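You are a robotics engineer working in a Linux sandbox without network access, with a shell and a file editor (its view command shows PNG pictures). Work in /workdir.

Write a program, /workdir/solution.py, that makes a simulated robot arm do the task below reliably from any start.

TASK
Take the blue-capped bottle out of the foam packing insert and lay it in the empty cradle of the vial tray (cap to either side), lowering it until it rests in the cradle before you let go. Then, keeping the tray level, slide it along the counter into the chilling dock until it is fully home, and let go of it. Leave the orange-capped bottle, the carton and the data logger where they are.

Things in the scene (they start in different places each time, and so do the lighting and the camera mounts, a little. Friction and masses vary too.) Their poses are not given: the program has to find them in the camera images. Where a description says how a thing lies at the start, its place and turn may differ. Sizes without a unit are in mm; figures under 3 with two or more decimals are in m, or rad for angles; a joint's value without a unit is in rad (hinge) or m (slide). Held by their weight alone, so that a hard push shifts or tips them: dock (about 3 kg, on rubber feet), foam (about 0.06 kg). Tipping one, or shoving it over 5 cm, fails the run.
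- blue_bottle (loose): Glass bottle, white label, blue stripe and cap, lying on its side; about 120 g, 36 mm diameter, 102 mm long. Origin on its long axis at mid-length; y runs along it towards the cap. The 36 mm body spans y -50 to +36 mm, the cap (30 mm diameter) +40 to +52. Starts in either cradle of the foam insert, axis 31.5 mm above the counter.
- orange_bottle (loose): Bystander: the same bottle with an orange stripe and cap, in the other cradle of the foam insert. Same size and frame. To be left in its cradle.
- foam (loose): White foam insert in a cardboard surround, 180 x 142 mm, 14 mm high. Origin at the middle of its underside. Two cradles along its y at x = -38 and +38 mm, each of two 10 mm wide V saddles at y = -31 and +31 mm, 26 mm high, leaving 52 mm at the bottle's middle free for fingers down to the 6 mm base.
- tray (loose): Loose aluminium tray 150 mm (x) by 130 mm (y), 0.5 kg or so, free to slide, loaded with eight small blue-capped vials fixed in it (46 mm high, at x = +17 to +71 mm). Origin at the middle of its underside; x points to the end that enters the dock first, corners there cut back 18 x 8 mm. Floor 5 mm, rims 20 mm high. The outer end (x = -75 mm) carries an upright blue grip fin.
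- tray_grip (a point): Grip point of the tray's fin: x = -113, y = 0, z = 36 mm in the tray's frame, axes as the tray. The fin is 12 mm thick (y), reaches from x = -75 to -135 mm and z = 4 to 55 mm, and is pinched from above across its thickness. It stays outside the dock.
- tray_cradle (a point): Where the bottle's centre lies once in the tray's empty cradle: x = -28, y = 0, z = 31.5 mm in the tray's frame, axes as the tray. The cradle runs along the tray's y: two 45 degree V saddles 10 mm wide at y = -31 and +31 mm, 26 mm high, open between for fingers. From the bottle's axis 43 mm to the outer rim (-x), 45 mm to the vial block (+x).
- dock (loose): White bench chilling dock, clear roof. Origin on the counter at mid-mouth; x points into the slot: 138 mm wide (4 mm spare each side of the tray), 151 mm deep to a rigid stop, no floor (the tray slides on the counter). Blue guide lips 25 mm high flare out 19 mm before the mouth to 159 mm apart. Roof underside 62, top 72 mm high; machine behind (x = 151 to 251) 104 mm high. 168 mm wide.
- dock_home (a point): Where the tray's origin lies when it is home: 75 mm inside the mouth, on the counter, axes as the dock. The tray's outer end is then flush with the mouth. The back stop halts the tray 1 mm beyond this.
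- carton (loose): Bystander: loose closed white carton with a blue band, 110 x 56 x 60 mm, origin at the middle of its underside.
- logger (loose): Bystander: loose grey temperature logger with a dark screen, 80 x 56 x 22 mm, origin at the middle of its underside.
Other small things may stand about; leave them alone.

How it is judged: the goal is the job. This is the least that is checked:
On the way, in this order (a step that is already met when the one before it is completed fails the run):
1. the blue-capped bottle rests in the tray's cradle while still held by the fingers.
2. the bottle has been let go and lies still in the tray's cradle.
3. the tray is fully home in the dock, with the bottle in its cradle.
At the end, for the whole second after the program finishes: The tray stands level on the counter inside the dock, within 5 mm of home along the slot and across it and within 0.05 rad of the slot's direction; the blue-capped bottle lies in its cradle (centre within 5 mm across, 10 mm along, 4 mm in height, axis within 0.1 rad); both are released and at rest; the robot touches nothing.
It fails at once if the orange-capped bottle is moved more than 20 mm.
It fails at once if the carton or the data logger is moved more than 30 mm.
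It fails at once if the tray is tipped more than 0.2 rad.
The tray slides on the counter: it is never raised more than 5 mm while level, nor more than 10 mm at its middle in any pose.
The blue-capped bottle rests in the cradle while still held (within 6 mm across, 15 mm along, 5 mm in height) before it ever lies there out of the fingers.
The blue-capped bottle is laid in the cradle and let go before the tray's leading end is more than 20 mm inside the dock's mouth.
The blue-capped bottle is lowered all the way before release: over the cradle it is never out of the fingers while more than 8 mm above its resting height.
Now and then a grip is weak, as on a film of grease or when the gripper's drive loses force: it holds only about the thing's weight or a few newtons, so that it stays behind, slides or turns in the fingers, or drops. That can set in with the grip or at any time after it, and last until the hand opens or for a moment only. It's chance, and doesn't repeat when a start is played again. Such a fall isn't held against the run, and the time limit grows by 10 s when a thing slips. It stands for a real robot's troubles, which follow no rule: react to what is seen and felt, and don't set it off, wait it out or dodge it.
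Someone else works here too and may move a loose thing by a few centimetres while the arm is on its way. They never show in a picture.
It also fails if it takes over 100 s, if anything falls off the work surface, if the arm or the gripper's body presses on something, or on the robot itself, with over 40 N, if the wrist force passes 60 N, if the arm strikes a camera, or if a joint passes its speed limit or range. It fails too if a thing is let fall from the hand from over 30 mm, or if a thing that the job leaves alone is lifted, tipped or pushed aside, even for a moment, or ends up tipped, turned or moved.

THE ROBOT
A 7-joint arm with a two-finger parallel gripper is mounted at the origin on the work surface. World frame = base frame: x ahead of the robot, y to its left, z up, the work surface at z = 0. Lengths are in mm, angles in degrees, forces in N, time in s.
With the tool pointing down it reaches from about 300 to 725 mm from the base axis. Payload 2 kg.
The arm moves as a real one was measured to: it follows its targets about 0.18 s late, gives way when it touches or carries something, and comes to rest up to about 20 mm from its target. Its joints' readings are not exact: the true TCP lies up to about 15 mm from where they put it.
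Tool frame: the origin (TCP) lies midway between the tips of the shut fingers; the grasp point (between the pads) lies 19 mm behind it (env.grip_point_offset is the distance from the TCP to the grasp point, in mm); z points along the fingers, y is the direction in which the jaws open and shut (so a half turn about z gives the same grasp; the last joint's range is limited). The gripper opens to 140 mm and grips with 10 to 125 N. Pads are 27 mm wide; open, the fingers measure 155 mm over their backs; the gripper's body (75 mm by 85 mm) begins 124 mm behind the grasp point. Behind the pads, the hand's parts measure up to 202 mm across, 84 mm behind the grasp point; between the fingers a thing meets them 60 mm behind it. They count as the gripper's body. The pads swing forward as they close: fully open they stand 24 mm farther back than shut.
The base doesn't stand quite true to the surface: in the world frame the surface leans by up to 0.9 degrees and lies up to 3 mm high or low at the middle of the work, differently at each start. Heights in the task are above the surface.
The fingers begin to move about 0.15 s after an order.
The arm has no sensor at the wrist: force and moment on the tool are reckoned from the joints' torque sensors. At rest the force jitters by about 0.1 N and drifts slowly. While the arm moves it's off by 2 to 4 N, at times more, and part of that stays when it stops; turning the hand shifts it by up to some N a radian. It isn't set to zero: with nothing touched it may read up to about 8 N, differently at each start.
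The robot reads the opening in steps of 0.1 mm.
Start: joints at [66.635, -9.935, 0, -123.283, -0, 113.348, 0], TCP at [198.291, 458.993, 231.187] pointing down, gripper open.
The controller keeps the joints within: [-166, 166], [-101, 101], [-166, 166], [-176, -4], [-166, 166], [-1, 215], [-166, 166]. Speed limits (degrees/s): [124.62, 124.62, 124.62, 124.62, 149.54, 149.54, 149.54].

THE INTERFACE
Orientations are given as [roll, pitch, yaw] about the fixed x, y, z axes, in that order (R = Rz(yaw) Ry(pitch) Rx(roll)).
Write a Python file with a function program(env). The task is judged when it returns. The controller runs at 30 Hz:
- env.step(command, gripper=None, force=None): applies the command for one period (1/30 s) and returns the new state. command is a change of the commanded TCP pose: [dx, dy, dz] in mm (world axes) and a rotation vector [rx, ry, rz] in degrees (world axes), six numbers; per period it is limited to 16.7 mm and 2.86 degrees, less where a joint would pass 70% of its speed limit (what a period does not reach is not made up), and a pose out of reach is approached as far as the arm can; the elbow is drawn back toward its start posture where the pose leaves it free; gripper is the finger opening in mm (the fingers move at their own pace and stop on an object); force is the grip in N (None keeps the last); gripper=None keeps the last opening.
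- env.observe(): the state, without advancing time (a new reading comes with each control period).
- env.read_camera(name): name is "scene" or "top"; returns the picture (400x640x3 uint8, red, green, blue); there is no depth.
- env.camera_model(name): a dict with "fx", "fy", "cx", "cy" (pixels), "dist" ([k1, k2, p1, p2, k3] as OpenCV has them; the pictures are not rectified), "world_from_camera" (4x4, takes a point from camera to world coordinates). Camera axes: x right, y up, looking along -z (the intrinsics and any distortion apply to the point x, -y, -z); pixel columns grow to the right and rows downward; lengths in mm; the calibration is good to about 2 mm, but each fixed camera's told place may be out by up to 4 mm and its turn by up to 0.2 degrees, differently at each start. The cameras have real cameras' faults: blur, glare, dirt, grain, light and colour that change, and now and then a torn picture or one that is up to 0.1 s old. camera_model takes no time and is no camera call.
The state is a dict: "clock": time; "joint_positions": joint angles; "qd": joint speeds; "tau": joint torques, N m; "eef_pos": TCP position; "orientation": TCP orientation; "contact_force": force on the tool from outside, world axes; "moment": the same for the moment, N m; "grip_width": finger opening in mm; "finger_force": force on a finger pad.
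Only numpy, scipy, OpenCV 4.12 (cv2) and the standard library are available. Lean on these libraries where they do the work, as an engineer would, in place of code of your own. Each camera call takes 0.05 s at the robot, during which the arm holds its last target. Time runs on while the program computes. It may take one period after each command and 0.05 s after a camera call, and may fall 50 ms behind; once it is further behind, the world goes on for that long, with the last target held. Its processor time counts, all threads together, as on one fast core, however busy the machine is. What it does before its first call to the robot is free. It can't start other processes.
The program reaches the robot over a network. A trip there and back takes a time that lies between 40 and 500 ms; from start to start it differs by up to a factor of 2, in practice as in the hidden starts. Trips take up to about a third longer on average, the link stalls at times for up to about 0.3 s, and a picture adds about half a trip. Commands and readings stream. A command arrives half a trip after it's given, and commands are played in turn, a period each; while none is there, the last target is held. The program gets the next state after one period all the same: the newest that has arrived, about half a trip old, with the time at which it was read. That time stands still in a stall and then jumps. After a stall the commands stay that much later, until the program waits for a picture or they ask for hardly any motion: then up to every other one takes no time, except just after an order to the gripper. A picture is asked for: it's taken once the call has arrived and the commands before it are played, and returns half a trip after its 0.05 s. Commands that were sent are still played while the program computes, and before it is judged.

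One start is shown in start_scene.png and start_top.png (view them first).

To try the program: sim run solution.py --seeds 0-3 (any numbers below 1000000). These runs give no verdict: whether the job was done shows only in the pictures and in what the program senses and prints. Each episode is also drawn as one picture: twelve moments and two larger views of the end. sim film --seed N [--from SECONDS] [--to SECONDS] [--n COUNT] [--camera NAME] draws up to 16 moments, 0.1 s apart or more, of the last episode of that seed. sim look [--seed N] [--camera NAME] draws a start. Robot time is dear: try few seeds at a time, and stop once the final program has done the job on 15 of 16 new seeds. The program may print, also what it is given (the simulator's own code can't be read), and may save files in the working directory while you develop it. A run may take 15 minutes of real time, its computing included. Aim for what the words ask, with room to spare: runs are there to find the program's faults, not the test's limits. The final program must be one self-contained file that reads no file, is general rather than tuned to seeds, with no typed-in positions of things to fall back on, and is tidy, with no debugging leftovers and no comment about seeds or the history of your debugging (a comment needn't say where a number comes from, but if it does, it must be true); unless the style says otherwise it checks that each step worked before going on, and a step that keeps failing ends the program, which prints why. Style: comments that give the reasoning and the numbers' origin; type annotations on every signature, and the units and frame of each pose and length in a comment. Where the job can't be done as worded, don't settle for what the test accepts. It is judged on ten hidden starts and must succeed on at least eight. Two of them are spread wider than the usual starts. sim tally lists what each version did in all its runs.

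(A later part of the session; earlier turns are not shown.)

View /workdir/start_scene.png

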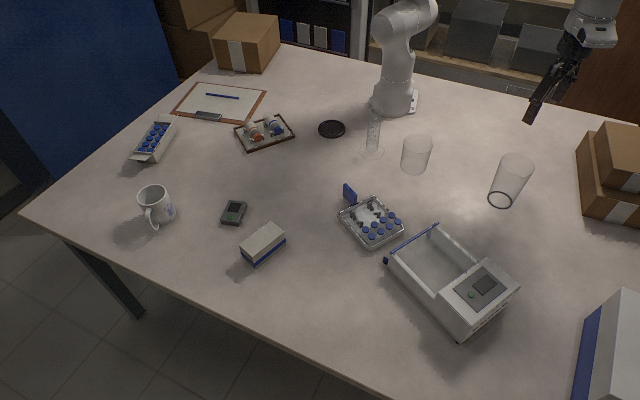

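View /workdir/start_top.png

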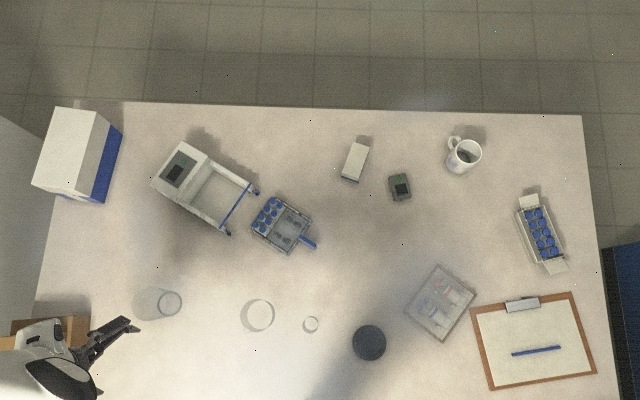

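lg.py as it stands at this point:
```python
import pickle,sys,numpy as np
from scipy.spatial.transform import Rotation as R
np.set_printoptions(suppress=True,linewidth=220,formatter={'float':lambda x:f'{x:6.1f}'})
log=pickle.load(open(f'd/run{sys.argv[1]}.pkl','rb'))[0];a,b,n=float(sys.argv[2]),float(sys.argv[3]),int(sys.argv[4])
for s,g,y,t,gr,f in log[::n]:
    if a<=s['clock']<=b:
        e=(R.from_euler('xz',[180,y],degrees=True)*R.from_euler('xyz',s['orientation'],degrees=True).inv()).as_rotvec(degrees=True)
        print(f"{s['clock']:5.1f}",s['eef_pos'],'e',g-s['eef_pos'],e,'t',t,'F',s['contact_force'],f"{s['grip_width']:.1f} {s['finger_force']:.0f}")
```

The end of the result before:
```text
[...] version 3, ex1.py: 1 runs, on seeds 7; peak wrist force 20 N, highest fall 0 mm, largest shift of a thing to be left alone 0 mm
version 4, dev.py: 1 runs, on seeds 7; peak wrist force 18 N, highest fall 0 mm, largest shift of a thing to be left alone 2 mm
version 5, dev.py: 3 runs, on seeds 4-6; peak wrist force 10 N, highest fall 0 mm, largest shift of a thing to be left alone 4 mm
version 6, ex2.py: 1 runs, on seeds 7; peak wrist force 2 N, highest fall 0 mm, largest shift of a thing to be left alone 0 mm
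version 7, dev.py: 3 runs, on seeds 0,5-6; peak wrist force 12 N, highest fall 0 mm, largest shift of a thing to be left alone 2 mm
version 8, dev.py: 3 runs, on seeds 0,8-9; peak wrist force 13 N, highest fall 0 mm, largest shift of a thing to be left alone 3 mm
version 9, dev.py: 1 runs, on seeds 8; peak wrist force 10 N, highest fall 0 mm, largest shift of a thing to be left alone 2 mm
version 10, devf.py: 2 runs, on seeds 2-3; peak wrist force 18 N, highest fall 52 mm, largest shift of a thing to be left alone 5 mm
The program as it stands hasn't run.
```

```bash
cd /workdir && export OMP_NUM_THREADS=1; ls d; python3 - <<'E'
import pickle,numpy as np
for k in (11,12,13):
    log=pickle.load(open(f'd/run{k}.pkl','rb'))[0]
    prev=None
    for s,g,y,t,gr,f in log:
        if gr!=prev: print(k,round(s['clock'],1),gr,g.round()); prev=gr
E
```

```text
cap0.pkl
cap1.pkl
cap10.pkl
cap11.pkl
cap2.pkl
cap3.pkl
cap4.pkl
cap5.pkl
cap6.pkl
cap7.pkl
cap8.pkl
cap9.pkl
coarse.pkl
ex1.pkl
qc.pkl
run0.pkl
run1.pkl
run10.pkl
run11.pkl
run12.pkl
run13.pkl
run2.pkl
run3.pkl
run5.pkl
run6.pkl
run7.pkl
run8.pkl
run9.pkl
runX.pkl
11 0.0 0.0 [198. 458. 229.]
11 20.0 66.0 [ 399. -188.   93.]
11 24.9 0.0 [ 392. -379.   18.]
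11 36.5 54.0 [501. 250.  18.]
11 37.9 50.0 [501. 250.  93.]
11 43.3 0.0 [450. 182.  20.]
11 51.7 50.0 [537. 351.  20.]
12 0.0 0.0 [198. 458. 229.]
12 16.7 66.0 [ 496. -122.   88.]
12 22.2 0.0 [ 411. -287.   11.]
12 26.3 60.0 [519. -76.  89.]
12 27.0 0.0 [535.  49.  90.]
12 33.6 66.0 [198. 458. 229.]
13 0.0 0.0 [198. 458. 229.]
13 16.7 66.0 [545. -63.  91.]
13 17.2 60.0 [ 589. -180.   90.]
13 17.9 66.0 [ 603. -254.   90.]
13 24.4 0.0 [ 603. -256.   14.]
13 35.5 54.0 [501. 127.  17.]
13 36.8 50.0 [501. 127.  93.]
13 41.2 0.0 [427.  82.  20.]
13 50.7 50.0 [593. 197.  29.]
```

```bash
cd /workdir && export OMP_NUM_THREADS=1; python3 lg.py 12 19 23.5 3; echo; python3 lg.py 13 21 25.5 3; echo;  python3 lg.py 11 21.5 26 3; cat fitarm.py | head -40
```

```text
 19.1 [ 416.7 -284.2   87.4] e [  -5.6   -2.5   -0.7] [  -0.9    0.0   -0.2] t [  -0.1   -0.9   -0.5   -0.0    0.0    0.0] F [   2.7   -1.3   -0.1] 66.0 0
 19.1 [ 416.7 -284.1   87.4] e [  -5.7   -2.5   -0.7] [  -0.9    0.0   -0.2] t [  -0.8   -1.2   -0.6   -0.0    0.0    0.0] F [   2.4   -1.4   -0.1] 66.0 0
 19.3 [ 416.8 -284.1   87.4] e [  -5.7   -2.6   -0.7] [  -0.9    0.0   -0.2] t [  -1.5   -1.5   -0.6   -0.0    0.0    0.0] F [   2.4   -1.4    0.3] 66.0 0
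 19.4 [ 417.0 -284.3   87.5] e [  -5.9   -2.4   -0.8] [  -0.9    0.1   -0.2] t [  -2.2   -1.8   -0.7   -0.0    0.0    0.0] F [   2.2   -1.4    0.6] 66.0 0
 19.5 [ 416.6 -284.8   87.5] e [  -5.5   -1.8   -0.8] [  -0.9    0.1   -0.2] t [  -2.9   -2.0   -0.8   -0.0    0.0    0.0] F [   2.2   -1.8    0.0] 66.0 0
 19.6 [ 416.2 -285.1   87.3] e [  -5.1   -1.6   -0.6] [  -0.9    0.0   -0.1] t [  -3.3   -2.2   -0.9   -0.0    0.0    0.0] F [   2.4   -1.7    0.3] 66.0 0
 19.7 [ 415.4 -285.5   87.0] e [  -4.3   -1.1   -0.3] [  -0.9    0.0   -0.0] t [  -3.9   -2.4   -0.9   -0.0    0.0    0.0] F [   2.7   -1.1    0.6] 66.0 0
 19.8 [ 414.8 -285.9   86.9] e [  -3.7   -0.8   -0.2] [  -0.9    0.0    0.0] t [  -4.4   -2.5   -1.0   -0.0    0.0    0.0] F [   2.2   -1.2    0.5] 66.0 0
 19.9 [ 414.2 -286.1   86.9] e [  -3.1   -0.6   -0.2] [  -0.9    0.0    0.1] t [  -4.8   -2.6   -1.0   -0.0    0.0    0.0] F [   2.9   -0.1    1.1] 66.0 0
 20.0 [ 413.6 -286.3   86.9] e [  -2.6   -0.4   -0.9] [  -0.9    0.0    0.1] t [  -5.2   -2.6   -1.0   -0.0    0.0    0.0] F [   2.7    0.8    1.6] 66.0 0
 20.1 [ 413.1 -286.4   86.9] e [  -2.0   -0.3   -3.1] [  -0.9    0.0    0.1] t [  -5.5   -2.7   -1.0   -0.0    0.0    0.0] F [   1.9    0.7    1.3] 66.0 0
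 20.2 [ 412.7 -286.5   86.8] e [  -1.6   -0.2   -6.4] [  -0.9    0.0    0.1] t [  -5.7   -2.7   -1.0   -0.0    0.0    0.0] F [   1.8   -0.0    1.5] 66.0 0
 20.3 [ 412.2 -286.5   86.7] e [  -1.1   -0.2  -10.6] [  -0.9    0.0    0.1] t [  -5.9   -2.7   -1.0   -0.0    0.0    0.0] F [   1.4   -0.1    1.1] 66.0 0
 20.4 [ 410.8 -285.9   85.3] e [   0.3   -0.8  -14.4] [  -1.0   -0.1    0.1] t [  -6.0   -2.7   -1.0   -0.0    0.0    0.0] F [   0.2    0.4    1.0] 66.0 0
 20.5 [ 409.5 -285.2   83.4] e [   1.6   -1.4  -18.4] [  -1.0   -0.1    0.1] t [  -5.9   -2.9   -1.0   -0.0    0.0    0.0] F [   0.9    0.9   -0.8] 66.0 0
 20.6 [ 408.2 -284.6   80.8] e [   2.9   -2.1  -22.1] [  -1.0   -0.1    0.1] t [  -5.6   -3.1   -1.0   -0.0    0.0    0.0] F [   1.8    0.3    0.0] 66.0 0
 20.7 [ 407.2 -284.1   78.0] e [   3.8   -2.6  -25.9] [  -0.9   -0.0    0.1] t [  -5.3   -3.3   -1.0   -0.0    0.0    0.0] F [   0.5    0.4    1.1] 66.0 0
 20.8 [ 406.7 -283.9   75.1] e [   4.4   -2.7  -29.7] [  -0.9    0.0    0.1] t [  -4.8   -3.6   -1.0   -0.0    0.0    0.0] F [  -0.4   -0.2    0.7] 66.0 0
 20.9 [ 406.2 -284.0   68.8] e [   4.9   -2.7  -29.9] [  -0.8    0.0    0.0] t [  -4.2   -4.0   -1.0   -0.0    0.0    0.0] F [   1.6    0.0    0.3] 66.0 0
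 21.0 [ 406.0 -284.3   63.6] e [   5.1   -2.4  -31.0] [  -0.7    0.0    0.0] t [  -3.6   -4.3   -1.0   -0.0    0.0    0.0] F [   1.2    0.8   -0.2] 66.0 0
 21.1 [ 406.0 -284.8   55.7] e [   5.1   -1.9  -29.0] [  -0.6   -0.1   -0.0] t [  -3.0   -4.6   -1.0   -0.0    0.0    0.0] F [  -0.4   -0.3    0.3] 66.0 0
 21.2 [ 406.2 -285.3   48.8] e [   4.9   -1.3  -27.3] [  -0.6   -0.1   -0.0] t [  -2.4   -4.8   -1.0   -0.0    0.0    0.0] F [   0.1    0.6    1.7] 66.0 0
 21.3 [ 406.5 -285.9   42.1] e [   4.6   -0.8  -24.9] [  -0.5   -0.2   -0.1] t [  -1.8   -4.9   -1.0   -0.0    0.0    0.0] F [   0.1   -0.9    3.0] 66.0 0
 21.4 [ 406.8 -286.4   35.7] e [   4.3   -0.2  -21.9] [  -0.5   -0.2   -0.1] t [  -1.3   -5.0   -1.0   -0.0    0.0    0.0] F [   1.9   -1.5    0.9] 66.0 0
 21.5 [ 407.1 -286.8   31.7] e [   4.0    0.1  -20.0] [  -0.4   -0.3   -0.1] t [  -0.8   -5.0   -1.0   -0.0    0.0    0.0] F [   1.5   -0.9    0.9] 66.0 0
 21.6 [ 407.6 -287.2   24.4] e [   3.5    0.6  -13.4] [  -0.4   -0.3   -0.2] t [  -0.3   -4.9   -1.0   -0.0    0.0    0.0] F [   0.0   -0.5    0.3] 66.0 0
 21.7 [ 407.8 -287.4   21.2] e [   3.3    0.7  -10.2] [  -0.4   -0.4   -0.2] t [   0.1   -4.9   -1.0   -0.0    0.0    0.0] F [   0.0   -0.3    0.4] 66.0 0
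 21.8 [ 408.1 -287.4   16.3] e [   3.0    0.7   -5.4] [  -0.4   -0.4   -0.2] t [   0.3   -4.8   -1.0   -0.0    0.0    0.0] F [   1.0    0.4    1.9] 66.0 0
 21.9 [ 408.3 -287.3   14.1] e [   2.8    0.7   -3.1] [  -0.4   -0.4   -0.2] t [   0.7   -4.7   -1.0   -0.0    0.0    0.0] F [   1.3    1.1    1.9] 66.0 0
 22.0 [ 408.8 -287.3   12.7] e [   2.3    0.7   -1.7] [  -0.3   -0.4   -0.3] t [   1.0   -4.7   -1.4   -0.0    0.0    0.0] F [   0.9    0.9    1.0] 66.0 0
 22.1 [ 409.3 -287.4   12.7] e [   1.8    0.7   -1.8] [  -0.3   -0.3   -0.3] t [   1.3   -4.6   -1.6   -0.0    0.0    0.0] F [   1.0    1.0    1.2] 66.0 0
 22.2 [ 409.8 -287.5   12.8] e [   1.2    0.9   -1.9] [  -0.3   -0.2   -0.3] t [   1.5   -4.5   -1.8   -0.0    0.0    0.0] F [   0.8    0.3    1.2] 66.0 0
 22.3 [ 410.4 -287.7   13.1] e [   0.7    1.0   -2.1] [  -0.2   -0.2   -0.3] t [   1.5   -4.4   -1.9   -0.0    0.0    0.0] F [   0.8    0.7    1.5] 66.0 0
 22.4 [ 411.9 -288.4   13.9] e [  -0.8    1.7   -2.9] [  -0.1   -0.0   -0.3] t [   1.5   -4.4   -1.9   -0.0    0.0    0.0] F [   0.3    1.2    1.7] 66.0 0
 22.5 [ 412.8 -288.8   14.4] e [  -1.7    2.1   -3.5] [  -0.1    0.1   -0.4] t [   1.5   -4.4   -1.9   -0.0    0.0    0.0] F [  -0.5    1.0    1.3] 66.0 0
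 22.6 [ 413.3 -289.0   14.7] e [  -2.2    2.3   -3.8] [  -0.1    0.1   -0.4] t [   1.5   -4.4   -1.9   -0.0    0.0    0.0] F [  -0.0    0.6    1.2] 66.0 0
 22.7 [ 413.8 -289.1   15.0] e [  -2.7    2.4   -4.0] [  -0.1    0.2   -0.4] t [   1.5   -4.4   -1.9   -0.0    0.0    0.0] F [  -0.1    0.4    0.8] 49.9 0
 22.8 [ 414.4 -289.5   15.2] e [  -3.3    2.8   -4.3] [  -0.0    0.3   -0.4] t [   1.5   -4.4   -1.9   -0.0    0.0    0.0] F [   1.0    0.4    1.2] 33.7 40
 22.9 [ 414.5 -289.5   15.2] e [  -3.4    2.8   -4.2] [  -0.0    0.3   -0.4] t [   1.5   -4.4   -1.9   -0.0    0.0    0.0] F [   0.3    1.2    1.4] 33.7 40
 23.0 [ 414.5 -289.5   15.2] e [  -3.4    2.8   -2.1] [  -0.0    0.3   -0.4] t [   1.2   -4.2   -2.0   -0.0    0.0    0.0] F [   0.5    1.1    1.5] 33.7 40
 23.1 [ 414.5 -289.5   15.2] e [  -3.4    2.8    3.7] [  -0.1    0.3   -0.4] t [   0.8   -3.9   -2.0   -0.0    0.0    0.0] F [   0.7    1.0    1.6] 33.7 40
 23.2 [ 414.5 -289.5   15.2] e [  -3.4    2.8   12.2] [  -0.1    0.3   -0.3] t [   0.4   -3.5   -2.0   -0.0    0.0    0.0] F [   0.6    1.3    1.4] 33.7 40
 23.3 [ 414.5 -289.5   15.2] e [  -3.4    2.8   22.5] [  -0.1    0.3   -0.3] t [   0.0   -3.2   -2.0   -0.0    0.0    0.0] F [   0.5    1.4    1.4] 33.7 40
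 23.4 [ 414.4 -289.4   15.2] e [  -3.3    2.8   33.7] [  -0.1    0.3   -0.3] t [  -0.4   -2.9   -2.0   -0.0    0.0    0.0] F [   1.5    0.5    1.4] 33.7 40
 23.5 [ 414.1 -289.0   15.8] e [  -3.0    2.3   44.3] [  -0.2    0.1   -0.3] t [  -0.8   -2.5   -2.0   -0.0    0.0    0.0] F [   1.6    1.2   -0.6] 33.7 40

 21.1 [ 605.1 -255.6   65.6] e [  -2.0    0.1  -25.8] [  -0.3   -0.4   -0.5] t [   4.3   -3.8   -0.6    0.0    0.0    0.0] F [   1.2    1.8   -2.8] 66.0 0
 21.2 [ 605.8 -256.1   59.2] e [  -2.7    0.6  -25.6] [  -0.3   -0.4   -0.5] t [   4.1   -3.8   -0.6    0.0    0.0    0.0] F [  -1.2   -0.2   -1.5] 66.0 0
 21.3 [ 606.3 -256.5   53.6] e [  -3.1    0.9  -25.7] [  -0.3   -0.4   -0.5] t [   3.7   -3.7   -0.6    0.0    0.0    0.0] F [  -0.4    0.7   -1.7] 66.0 0
 21.4 [ 606.4 -256.7   45.7] e [  -3.3    1.1  -22.7] [  -0.3   -0.4   -0.5] t [   3.3   -3.5   -0.6    0.0    0.0    0.0] F [   0.8   -0.6   -2.6] 66.0 0
 21.5 [ 606.3 -256.7   40.2] e [  -3.2    1.1  -21.3] [  -0.3   -0.4   -0.5] t [   2.9   -3.4   -0.6    0.0    0.0    0.0] F [   0.5   -0.4   -0.8] 66.0 0
 21.6 [ 606.0 -256.6   33.9] e [  -2.9    1.1  -18.0] [  -0.3   -0.4   -0.5] t [   2.6   -3.3   -0.6    0.0    0.0    0.0] F [  -0.1   -0.7   -1.7] 66.0 0
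 21.7 [ 605.6 -256.5   27.7] e [  -2.5    0.9  -13.5] [  -0.3   -0.4   -0.5] t [   2.2   -3.2   -0.6    0.0    0.0    0.0] F [   0.4   -0.6   -0.5] 66.0 0
 21.8 [ 605.3 -256.3   23.3] e [  -2.2    0.8   -9.4] [  -0.3   -0.4   -0.5] t [   1.9   -3.0   -0.6    0.0    0.0    0.0] F [   0.0   -0.7   -1.4] 66.0 0
 21.9 [ 604.9 -256.1   19.3] e [  -1.8    0.6   -5.4] [  -0.3   -0.4   -0.5] t [   1.7   -3.0   -0.6    0.0    0.0    0.0] F [   0.7   -2.2   -2.2] 66.0 0
 22.0 [ 604.6 -256.0   16.6] e [  -1.4    0.4   -2.7] [  -0.3   -0.4   -0.5] t [   1.5   -2.9   -0.6    0.0    0.0    0.0] F [   0.8   -2.6   -1.7] 66.0 0
 22.1 [ 604.3 -255.7   14.7] e [  -1.2    0.2   -0.9] [  -0.4   -0.4   -0.5] t [   1.3   -2.9   -0.7    0.0    0.0    0.0] F [   1.5   -2.6   -2.9] 66.0 0
 22.2 [ 604.5 -255.8   14.6] e [  -1.4    0.2   -0.8] [  -0.4   -0.3   -0.5] t [   1.2   -2.8   -0.8    0.0    0.0    0.0] F [   1.3   -1.8   -1.9] 66.0 0
 22.3 [ 605.2 -256.0   14.8] e [  -2.0    0.4   -0.9] [  -0.3   -0.2   -0.5] t [   1.0   -2.8   -0.9    0.0    0.0    0.0] F [   1.2   -1.1   -1.6] 66.0 0
 22.4 [ 605.5 -256.0   14.8] e [  -2.4    0.5   -1.0] [  -0.3   -0.2   -0.4] t [   0.7   -2.8   -1.0    0.0    0.0    0.0] F [   1.2   -1.8   -2.0] 66.0 0
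 22.5 [ 605.8 -256.1   14.9] e [  -2.6    0.5   -1.0] [  -0.3   -0.1   -0.4] t [   0.4   -2.7   -1.1    0.0    0.0    0.0] F [   0.8   -2.4   -2.2] 66.0 0
 22.6 [ 606.0 -256.1   15.0] e [  -2.9    0.6   -1.1] [  -0.3   -0.1   -0.4] t [   0.1   -2.6   -1.2    0.0    0.0    0.0] F [   0.6   -2.7   -2.5] 66.0 0
 22.7 [ 606.3 -256.3   15.0] e [  -3.2    0.7   -1.2] [  -0.3   -0.0   -0.4] t [  -0.2   -2.6   -1.3    0.0    0.0    0.0] F [   0.3   -2.3   -2.3] 66.0 0
 22.8 [ 606.6 -256.3   15.1] e [  -3.4    0.8   -1.2] [  -0.3    0.0   -0.4] t [  -0.6   -2.5   -1.5    0.0    0.0    0.0] F [   0.4   -2.6   -1.9] 66.0 0
 22.9 [ 606.6 -256.4   15.1] e [  -3.5    0.8   -1.2] [  -0.3    0.0   -0.4] t [  -1.0   -2.4   -1.6    0.0    0.0    0.0] F [   0.5   -2.4   -2.2] 66.0 0
 23.0 [ 606.7 -256.4   15.1] e [  -3.5    0.8   -1.3] [  -0.4    0.0   -0.4] t [  -1.5   -2.3   -1.8    0.0    0.0    0.0] F [   0.4   -2.2   -1.8] 66.0 0
 23.1 [ 606.7 -256.4   15.1] e [  -3.6    0.8   -1.3] [  -0.4    0.0   -0.4] t [  -1.9   -2.2   -1.9    0.0    0.0    0.0] F [   0.4   -2.1   -1.8] 66.0 0
 23.2 [ 606.7 -256.4   15.1] e [  -3.6    0.9   -1.2] [  -0.4    0.1   -0.4] t [  -2.3   -2.1   -2.1    0.0    0.0    0.0] F [   0.4   -2.1   -1.5] 66.0 0
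 23.3 [ 606.6 -256.4   14.9] e [  -3.5    0.9   -1.0] [  -0.4    0.1   -0.4] t [  -2.8   -2.0   -2.2    0.0    0.0    0.0] F [   0.0   -1.9   -1.2] 66.0 0
 23.4 [ 606.4 -256.4   14.6] e [  -3.3    0.8   -0.7] [  -0.4    0.1   -0.4] t [  -3.2   -1.9   -2.3    0.0    0.0    0.0] F [  -0.1   -1.4   -1.1] 66.0 0
 23.5 [ 606.1 -256.3   14.1] e [  -3.0    0.7   -0.2] [  -0.4    0.1   -0.4] t [  -3.5   -1.8   -2.4    0.0    0.0    0.0] F [  -0.4   -2.5   -1.0] 66.0 0
 23.6 [ 605.9 -256.2   13.6] e [  -2.7    0.6    0.2] [  -0.4    0.1   -0.4] t [  -3.9   -1.7   -2.4    0.0    0.0    0.0] F [  -0.3   -1.7   -0.8] 66.0 0
 23.7 [ 605.6 -256.1   13.3] e [  -2.5    0.6    0.6] [  -0.4    0.1   -0.4] t [  -4.2   -1.6   -2.4    0.0    0.0    0.0] F [  -0.3   -1.7   -0.9] 66.0 0
 23.8 [ 605.4 -256.0   12.9] e [  -2.3    0.5    1.0] [  -0.4    0.1   -0.3] t [  -4.5   -1.6   -2.3    0.0    0.0    0.0] F [  -1.0   -2.0   -0.6] 66.0 0
 23.9 [ 605.2 -256.0   12.6] e [  -2.1    0.4    1.3] [  -0.5    0.1   -0.3] t [  -4.8   -1.5   -2.2    0.0    0.0    0.0] F [  -0.5   -2.2    0.3] 66.0 0
 24.0 [ 605.1 -255.9   12.4] e [  -2.0    0.4    1.5] [  -0.5    0.1   -0.3] t [  -5.0   -1.5   -2.0    0.0    0.0    0.0] F [  -0.2   -1.4    0.1] 66.0 0
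 24.1 [ 604.9 -255.9   12.1] e [  -1.8    0.3    1.8] [  -0.5    0.1   -0.3] t [  -5.2   -1.4   -1.8    0.0    0.0    0.0] F [  -0.1   -1.2    0.5] 66.0 0
 24.2 [ 604.7 -255.8   12.0] e [  -1.6    0.3    1.8] [  -0.5    0.1   -0.3] t [  -5.4   -1.4   -1.6    0.0    0.0    0.0] F [   0.3   -1.0    0.3] 66.0 0
 24.2 [ 604.6 -255.8   12.1] e [  -1.5    0.2    1.8] [  -0.5    0.1   -0.3] t [  -5.6   -1.3   -1.4    0.0    0.0    0.0] F [   0.4   -0.9    0.3] 66.0 0
 24.4 [ 604.3 -255.7   12.3] e [  -1.2    0.1    1.5] [  -0.5    0.1   -0.3] t [  -5.7   -1.3   -1.2    0.0    0.0    0.0] F [   0.5   -1.7   -0.0] 66.0 0
 24.5 [ 604.1 -255.6   12.6] e [  -1.0    0.0    1.3] [  -0.5    0.1   -0.3] t [  -5.8   -1.3   -1.2    0.0    0.0    0.0] F [   0.6   -1.4   -0.1] 66.0 0
 24.6 [ 603.9 -255.5   12.9] e [  -0.8   -0.0    1.0] [  -0.5    0.1   -0.3] t [  -5.8   -1.3   -1.2    0.0    0.0    0.0] F [   0.7   -1.6    0.2] 66.0 0
 24.7 [ 603.8 -255.4   13.1] e [  -0.6   -0.1    0.8] [  -0.5    0.1   -0.3] t [  -5.8   -1.3   -1.2    0.0    0.0    0.0] F [   0.7   -1.8    0.0] 66.0 0
 24.8 [ 603.6 -255.4   13.2] e [  -0.5   -0.2    0.6] [  -0.5    0.1   -0.3] t [  -5.8   -1.3   -1.2    0.0    0.0    0.0] F [   0.4   -2.0    0.0] 45.7 0
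 24.9 [ 603.8 -255.5   13.9] e [  -0.7   -0.1   -0.1] [  -0.5    0.2   -0.3] t [  -5.8   -1.3   -1.2    0.0    0.0    0.0] F [   1.2   -2.2    0.1] 34.0 40
 25.0 [ 603.6 -255.3   13.8] e [  -0.5   -0.3    0.1] [  -0.5    0.2   -0.3] t [  -5.8   -1.3   -1.2    0.0    0.0    0.0] F [   1.6   -2.4   -0.2] 34.0 40
 25.1 [ 603.7 -255.3   13.7] e [  -0.5   -0.3    2.2] [  -0.5    0.2   -0.3] t [  -5.8   -1.4   -1.2    0.0    0.0    0.0] F [   1.7   -2.5   -0.6] 34.0 40
 25.2 [ 603.7 -255.3   13.7] e [  -0.5   -0.3    8.0] [  -0.5    0.2   -0.3] t [  -5.8   -1.4   -1.2    0.0    0.0    0.0] F [   1.8   -2.3   -0.6] 34.0 40
 25.3 [ 603.7 -255.3   13.7] e [  -0.6   -0.3   16.5] [  -0.5    0.2   -0.3] t [  -5.9   -1.4   -1.2    0.0    0.0    0.0] F [   1.6   -2.4   -0.6] 34.0 40
 25.4 [ 603.7 -255.3   13.7] e [  -0.6   -0.3   26.8] [  -0.5    0.2   -0.3] t [  -6.0   -1.4   -1.2    0.0    0.0    0.0] F [   1.6   -2.4   -0.9] 34.0 40
 25.5 [ 603.6 -255.2   13.9] e [  -0.5   -0.4   37.8] [  -0.5    0.2   -0.3] t [  -6.0   -1.5   -1.2    0.0    0.0    0.0] F [   1.3   -2.7   -1.2] 34.0 40

 21.6 [ 385.0 -383.4   92.5] e [   5.9    2.1    0.7] [   0.6   -0.7   -0.4] t [   0.7   -0.9   -1.1    0.0    0.0    0.1] F [   0.5    0.2   -0.3] 66.0 0
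 21.7 [ 386.2 -381.9   92.3] e [   4.6    0.5    0.9] [   0.6   -0.7   -0.6] t [   0.7   -0.9   -1.1    0.0    0.0    0.1] F [  -0.9    0.2    0.6] 66.0 0
 21.8 [ 387.2 -380.9   92.3] e [   3.6   -0.4    0.9] [   0.5   -0.7   -0.8] t [   0.7   -0.9   -1.1    0.0    0.0    0.1] F [  -0.8    0.4    1.5] 66.0 0
 21.8 [ 387.8 -380.3   92.3] e [   3.1   -1.0    0.8] [   0.5   -0.7   -0.9] t [   0.7   -0.9   -1.1    0.0    0.0    0.1] F [  -0.7    0.3    1.5] 66.0 0
 22.0 [ 388.0 -380.1   92.3] e [   2.9   -1.2    0.9] [   0.5   -0.6   -0.9] t [   0.7   -0.9   -1.1    0.0    0.0    0.1] F [  -1.3   -0.9    1.7] 66.0 0
 22.8 [ 388.1 -380.1   92.1] e [   3.7    1.1    1.0] [   0.4   -0.5   -0.8] t [   0.9   -1.0   -1.0    0.0    0.0    0.1] F [  -1.2   -0.4    1.7] 66.0 0
 22.9 [ 388.1 -380.0   92.1] e [   3.7    1.1    0.2] [   0.4   -0.5   -0.8] t [   1.2   -1.1   -0.9    0.0    0.0    0.1] F [  -1.4   -0.8    1.8] 66.0 0
 23.0 [ 388.2 -380.0   92.1] e [   3.6    1.1   -2.0] [   0.4   -0.5   -0.8] t [   1.6   -1.2   -0.9    0.0    0.0    0.1] F [  -1.6   -0.7    2.0] 66.0 0
 23.1 [ 388.2 -379.8   92.1] e [   3.6    0.8   -5.4] [   0.3   -0.5   -0.8] t [   1.9   -1.4   -0.9    0.0    0.0    0.1] F [  -1.7   -0.3    2.1] 66.0 0
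 23.2 [ 388.4 -379.0   92.0] e [   3.4    0.0   -9.8] [   0.3   -0.6   -0.8] t [   2.3   -1.5   -0.9    0.0    0.0    0.1] F [  -0.8    0.3    1.9] 66.0 0
 23.3 [ 388.8 -378.4   91.8] e [   3.0   -0.5  -14.9] [   0.2   -0.6   -0.8] t [   2.6   -1.5   -0.9    0.0    0.0    0.1] F [  -0.3   -0.3    2.0] 66.0 0
 23.4 [ 388.9 -377.8   91.0] e [   2.9   -1.1  -20.2] [   0.2   -0.6   -0.8] t [   3.0   -1.6   -0.9    0.0    0.0    0.1] F [  -0.5    0.3    1.7] 66.0 0
 23.5 [ 388.9 -377.6   89.7] e [   2.9   -1.3  -25.4] [   0.1   -0.7   -0.8] t [   3.4   -1.8   -0.9    0.0    0.0    0.1] F [  -1.0   -0.1    2.1] 66.0 0
 23.6 [ 389.5 -378.1   86.7] e [   2.3   -0.9  -29.1] [   0.1   -0.7   -0.8] t [   3.7   -1.9   -0.9    0.0    0.0    0.1] F [  -0.6   -1.0    2.0] 66.0 0
 23.6 [ 390.2 -378.6   83.1] e [   1.7   -0.4  -32.3] [   0.2   -0.7   -0.9] t [   3.9   -2.0   -0.9    0.0    0.0    0.1] F [  -1.3   -0.2    1.1] 66.0 0
 23.8 [ 391.2 -379.3   76.6] e [   0.6    0.3  -32.4] [   0.2   -0.7   -0.9] t [   4.1   -2.0   -0.9    0.0    0.0    0.1] F [  -1.6    0.1    2.2] 66.0 0
 23.9 [ 391.8 -379.6   70.6] e [   0.0    0.7  -32.8] [   0.2   -0.8   -1.0] t [   4.1   -2.0   -0.9    0.0    0.0    0.1] F [  -0.9    0.4    2.1] 66.0 0
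 23.9 [ 392.2 -379.8   65.3] e [  -0.4    0.8  -33.3] [   0.2   -0.8   -1.0] t [   4.1   -1.9   -0.9    0.0    0.0    0.1] F [   0.2   -1.4    3.0] 66.0 0
 24.0 [ 392.5 -379.9   57.7] e [  -0.7    0.9  -30.8] [   0.2   -0.9   -1.0] t [   4.1   -1.8   -0.9    0.0    0.0    0.1] F [   0.2   -1.5    1.4] 66.0 0
 24.1 [ 392.7 -379.9   53.0] e [  -0.8    1.0  -30.3] [   0.2   -0.9   -1.0] t [   4.0   -1.7   -0.9    0.0    0.0    0.1] F [   1.9   -0.2    1.9] 66.0 0
 24.3 [ 392.8 -379.9   42.5] e [  -1.0    1.0  -22.8] [   0.2   -0.9   -1.0] t [   3.9   -1.6   -0.9    0.0    0.0    0.1] F [  -0.3    1.2    1.0] 66.0 0
 24.4 [ 392.7 -379.9   36.4] e [  -0.9    0.9  -18.5] [   0.2   -0.9   -1.0] t [   3.8   -1.5   -0.9    0.0    0.0    0.1] F [  -1.1    0.8    0.4] 66.0 0
 24.4 [ 392.7 -379.8   33.1] e [  -0.9    0.9  -15.6] [   0.2   -0.9   -1.0] t [   3.7   -1.4   -0.9    0.0    0.0    0.1] F [   0.2   -0.2    1.3] 66.0 0
 24.6 [ 392.6 -379.7   27.0] e [  -0.8    0.7   -9.4] [   0.2   -0.9   -1.0] t [   3.6   -1.3   -0.9    0.0    0.0    0.1] F [   1.4   -0.5    2.9] 66.0 0
 24.6 [ 392.5 -379.6   23.4] e [  -0.7    0.6   -5.9] [   0.2   -0.9   -1.0] t [   3.5   -1.2   -0.9    0.0    0.0    0.1] F [  -0.2   -0.3    2.8] 66.0 0
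 24.8 [ 392.4 -379.4   20.1] e [  -0.6    0.4   -2.6] [   0.1   -1.0   -1.0] t [   3.4   -1.1   -1.0    0.0    0.0    0.1] F [   0.2   -0.6    2.0] 66.0 0
 24.9 [ 392.4 -379.3   19.1] e [  -0.6    0.4   -1.5] [   0.1   -0.9   -1.0] t [   3.4   -1.1   -1.3    0.0    0.0    0.0] F [   0.6   -0.7    2.1] 66.0 0
 25.0 [ 392.6 -379.4   19.0] e [  -0.8    0.4   -1.5] [   0.1   -0.9   -1.0] t [   3.3   -1.1   -1.4    0.0    0.0    0.0] F [   0.9    0.1    2.0] 66.0 0
 25.0 [ 392.8 -379.4   19.0] e [  -1.0    0.5   -1.5] [   0.1   -0.9   -1.0] t [   3.3   -1.1   -1.4    0.0    0.0    0.0] F [   1.0    0.2    2.1] 66.0 0
 25.2 [ 393.0 -379.4   19.0] e [  -1.2    0.5   -1.5] [   0.1   -0.8   -1.0] t [   3.3   -1.1   -1.4    0.0    0.0    0.0] F [   0.9    0.2    2.4] 66.0 0
 25.2 [ 393.0 -379.4   19.0] e [  -1.2    0.4   -1.5] [   0.1   -0.8   -1.0] t [   3.3   -1.1   -1.4    0.0    0.0    0.0] F [   1.0    0.0    2.4] 66.0 0
 25.3 [ 393.0 -379.3   19.0] e [  -1.2    0.3   -1.4] [   0.1   -0.8   -1.0] t [   3.3   -1.1   -1.4    0.0    0.0    0.0] F [   1.2    0.2    2.4] 66.0 0
 25.5 [ 393.0 -379.1   18.9] e [  -1.2    0.1   -1.3] [   0.0   -0.8   -1.0] t [   3.3   -1.1   -1.4    0.0    0.0    0.0] F [  -3.3    1.9    4.4] 37.4 2
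 25.6 [ 393.1 -379.1   18.9] e [  -1.3    0.2   -1.4] [   0.1   -0.8   -1.0] t [   3.3   -1.1   -1.4    0.0    0.0    0.0] F [  -0.8    0.7    5.2] 33.9 40
 25.6 [ 393.1 -379.1   18.9] e [  -1.3    0.2   -1.1] [   0.0   -0.7   -1.0] t [   3.3   -1.1   -1.4    0.0    0.0    0.0] F [  -0.7    0.8    5.5] 33.9 40
 25.8 [ 393.1 -379.1   18.9] e [  -1.3    0.2    2.3] [   0.0   -0.7   -1.0] t [   3.2   -1.0   -1.4    0.0    0.0    0.0] F [  -1.0    0.7    5.5] 33.9 40
 25.9 [ 393.1 -379.1   18.9] e [  -1.3    0.2    9.1] [   0.0   -0.7   -0.9] t [   3.0   -1.0   -1.4    0.0    0.0    0.0] F [  -1.0    0.8    5.9] 33.9 40
 25.9 [ 393.1 -379.1   18.9] e [  -1.3    0.2   18.4] [  -0.0   -0.7   -0.9] t [   2.9   -1.0   -1.4    0.0    0.0    0.0] F [  -0.9    0.7    6.2] 33.9 40
import solution as S, numpy as np, pickle
from scipy.spatial.transform import Rotation as R
from scipy.optimize import least_squares
np.set_printoptions(suppress=True,linewidth=220,precision=3)
LK=np.array(S.LINKS);Q0=np.array([66.635,-9.935,0,-123.283,0,113.348,0])
def fk(q):
    p,J=S.kinematics(q);M=np.eye(3)
    for t in R.from_euler('XZ',np.c_[LK[:,2],q],degrees=True).as_matrix(): M=M@t
    return p,R.from_matrix(M),J
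def ikstep(q,p,Rc,k,w):
    for it in range(2):
        x,Rq,J=fk(q);P=np.linalg.pinv(J);dq=P@np.r_[p-x,(Rc*Rq.inv()).as_rotvec(degrees=True)]
        if it==0: dq+=(np.eye(7)-P@J)@(w*(Q0-q))*k/30
        q=q+dq
    return q
def cmds(k):
    log=pickle.load(open(f'd/run{k}.pkl','rb'))[0];DB={1:np.zeros(7),2:np.zeros(7),3:np.zeros(7)}.get(k,np.array([0,.22,0,.33,0,1,1.]) if k>7 else np.array([.2,.22,.14,.33,1.3,1,1]))
    lead=np.zeros(7);last=None;C=[];prev=log[0][0]
    for s,g,y,t,gr,f in log:
        J=S.kinematics(prev['joint_positions'])[1];aim=np.r_[g,0,0,y]+t;prev=s
        if last is not None and np.abs(aim-last)[:3].max()<14.1: lead=np.clip(lead+4*np.linalg.pinv(J)@(aim-last),-DB,DB)
        last=aim;ex=t+J@lead;C.append(np.r_[g+ex[:3]+[0,0,4.5*(k>3)],(R.from_rotvec(ex[3:],degrees=True)*R.from_euler('xz',[180,y],degrees=True)).as_quat()])
    t=np.array([l[0]['clock'] for l in log]);q=np.array([l[0]['joint_positions'] for l in log]);z=np.array([l[0]['eef_pos'][2] for l in log])
    tc=t.copy()
    for i in range(1,len(t)): tc[i]=max(tc[i-1]+1/30,t[i])
    T=np.arange(t[1],t[-1]-14,1/30);idx=np.searchsorted(tc,T+1e-6)-1
    return np.array(C)[idx],np.stack([np.interp(T,t,q[:,j]) for j in range(7)],1),np.interp(T,t,z)
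if __name__=='__main__':
    D=[cmds(k) for k in(1,2,3,5,6,7,8,9,10)]
    def qcs(d,k,w):
        q=Q0.copy();o=[]
        for c in d[0]: q=ikstep(q,c[:3],R.from_quat(c[3:]),k,w);o.append(q)
        return np.array(o)
    best=None
    for w in(np.ones(7),np.array([0,0,1,0,0,0,0.]),np.array([0,0,1,0,1,0,0.]),np.array([1,1,1,1,1,1,0.])):
        for k in(.5,1,2,3):
            e=np.mean([np.median(abs(qcs(d,k,w)[:-8,2]-d[1][8:,2])) for d in D[:2]]);print(w,k,round(e,2))
            if best is None or e<best[0]:best=(e,k,w)
    QC=[qcs(d,*best[1:]) for d in D];n=min(len(x) for x in QC);QC=np.array([x[:n] for x in QC]);Q=np.array([d[1][:n] for d in D])
    pickle.dump((QC,Q,np.array([d[2][:n] for d in D]),best),open('d/qc.pkl','wb'))
```

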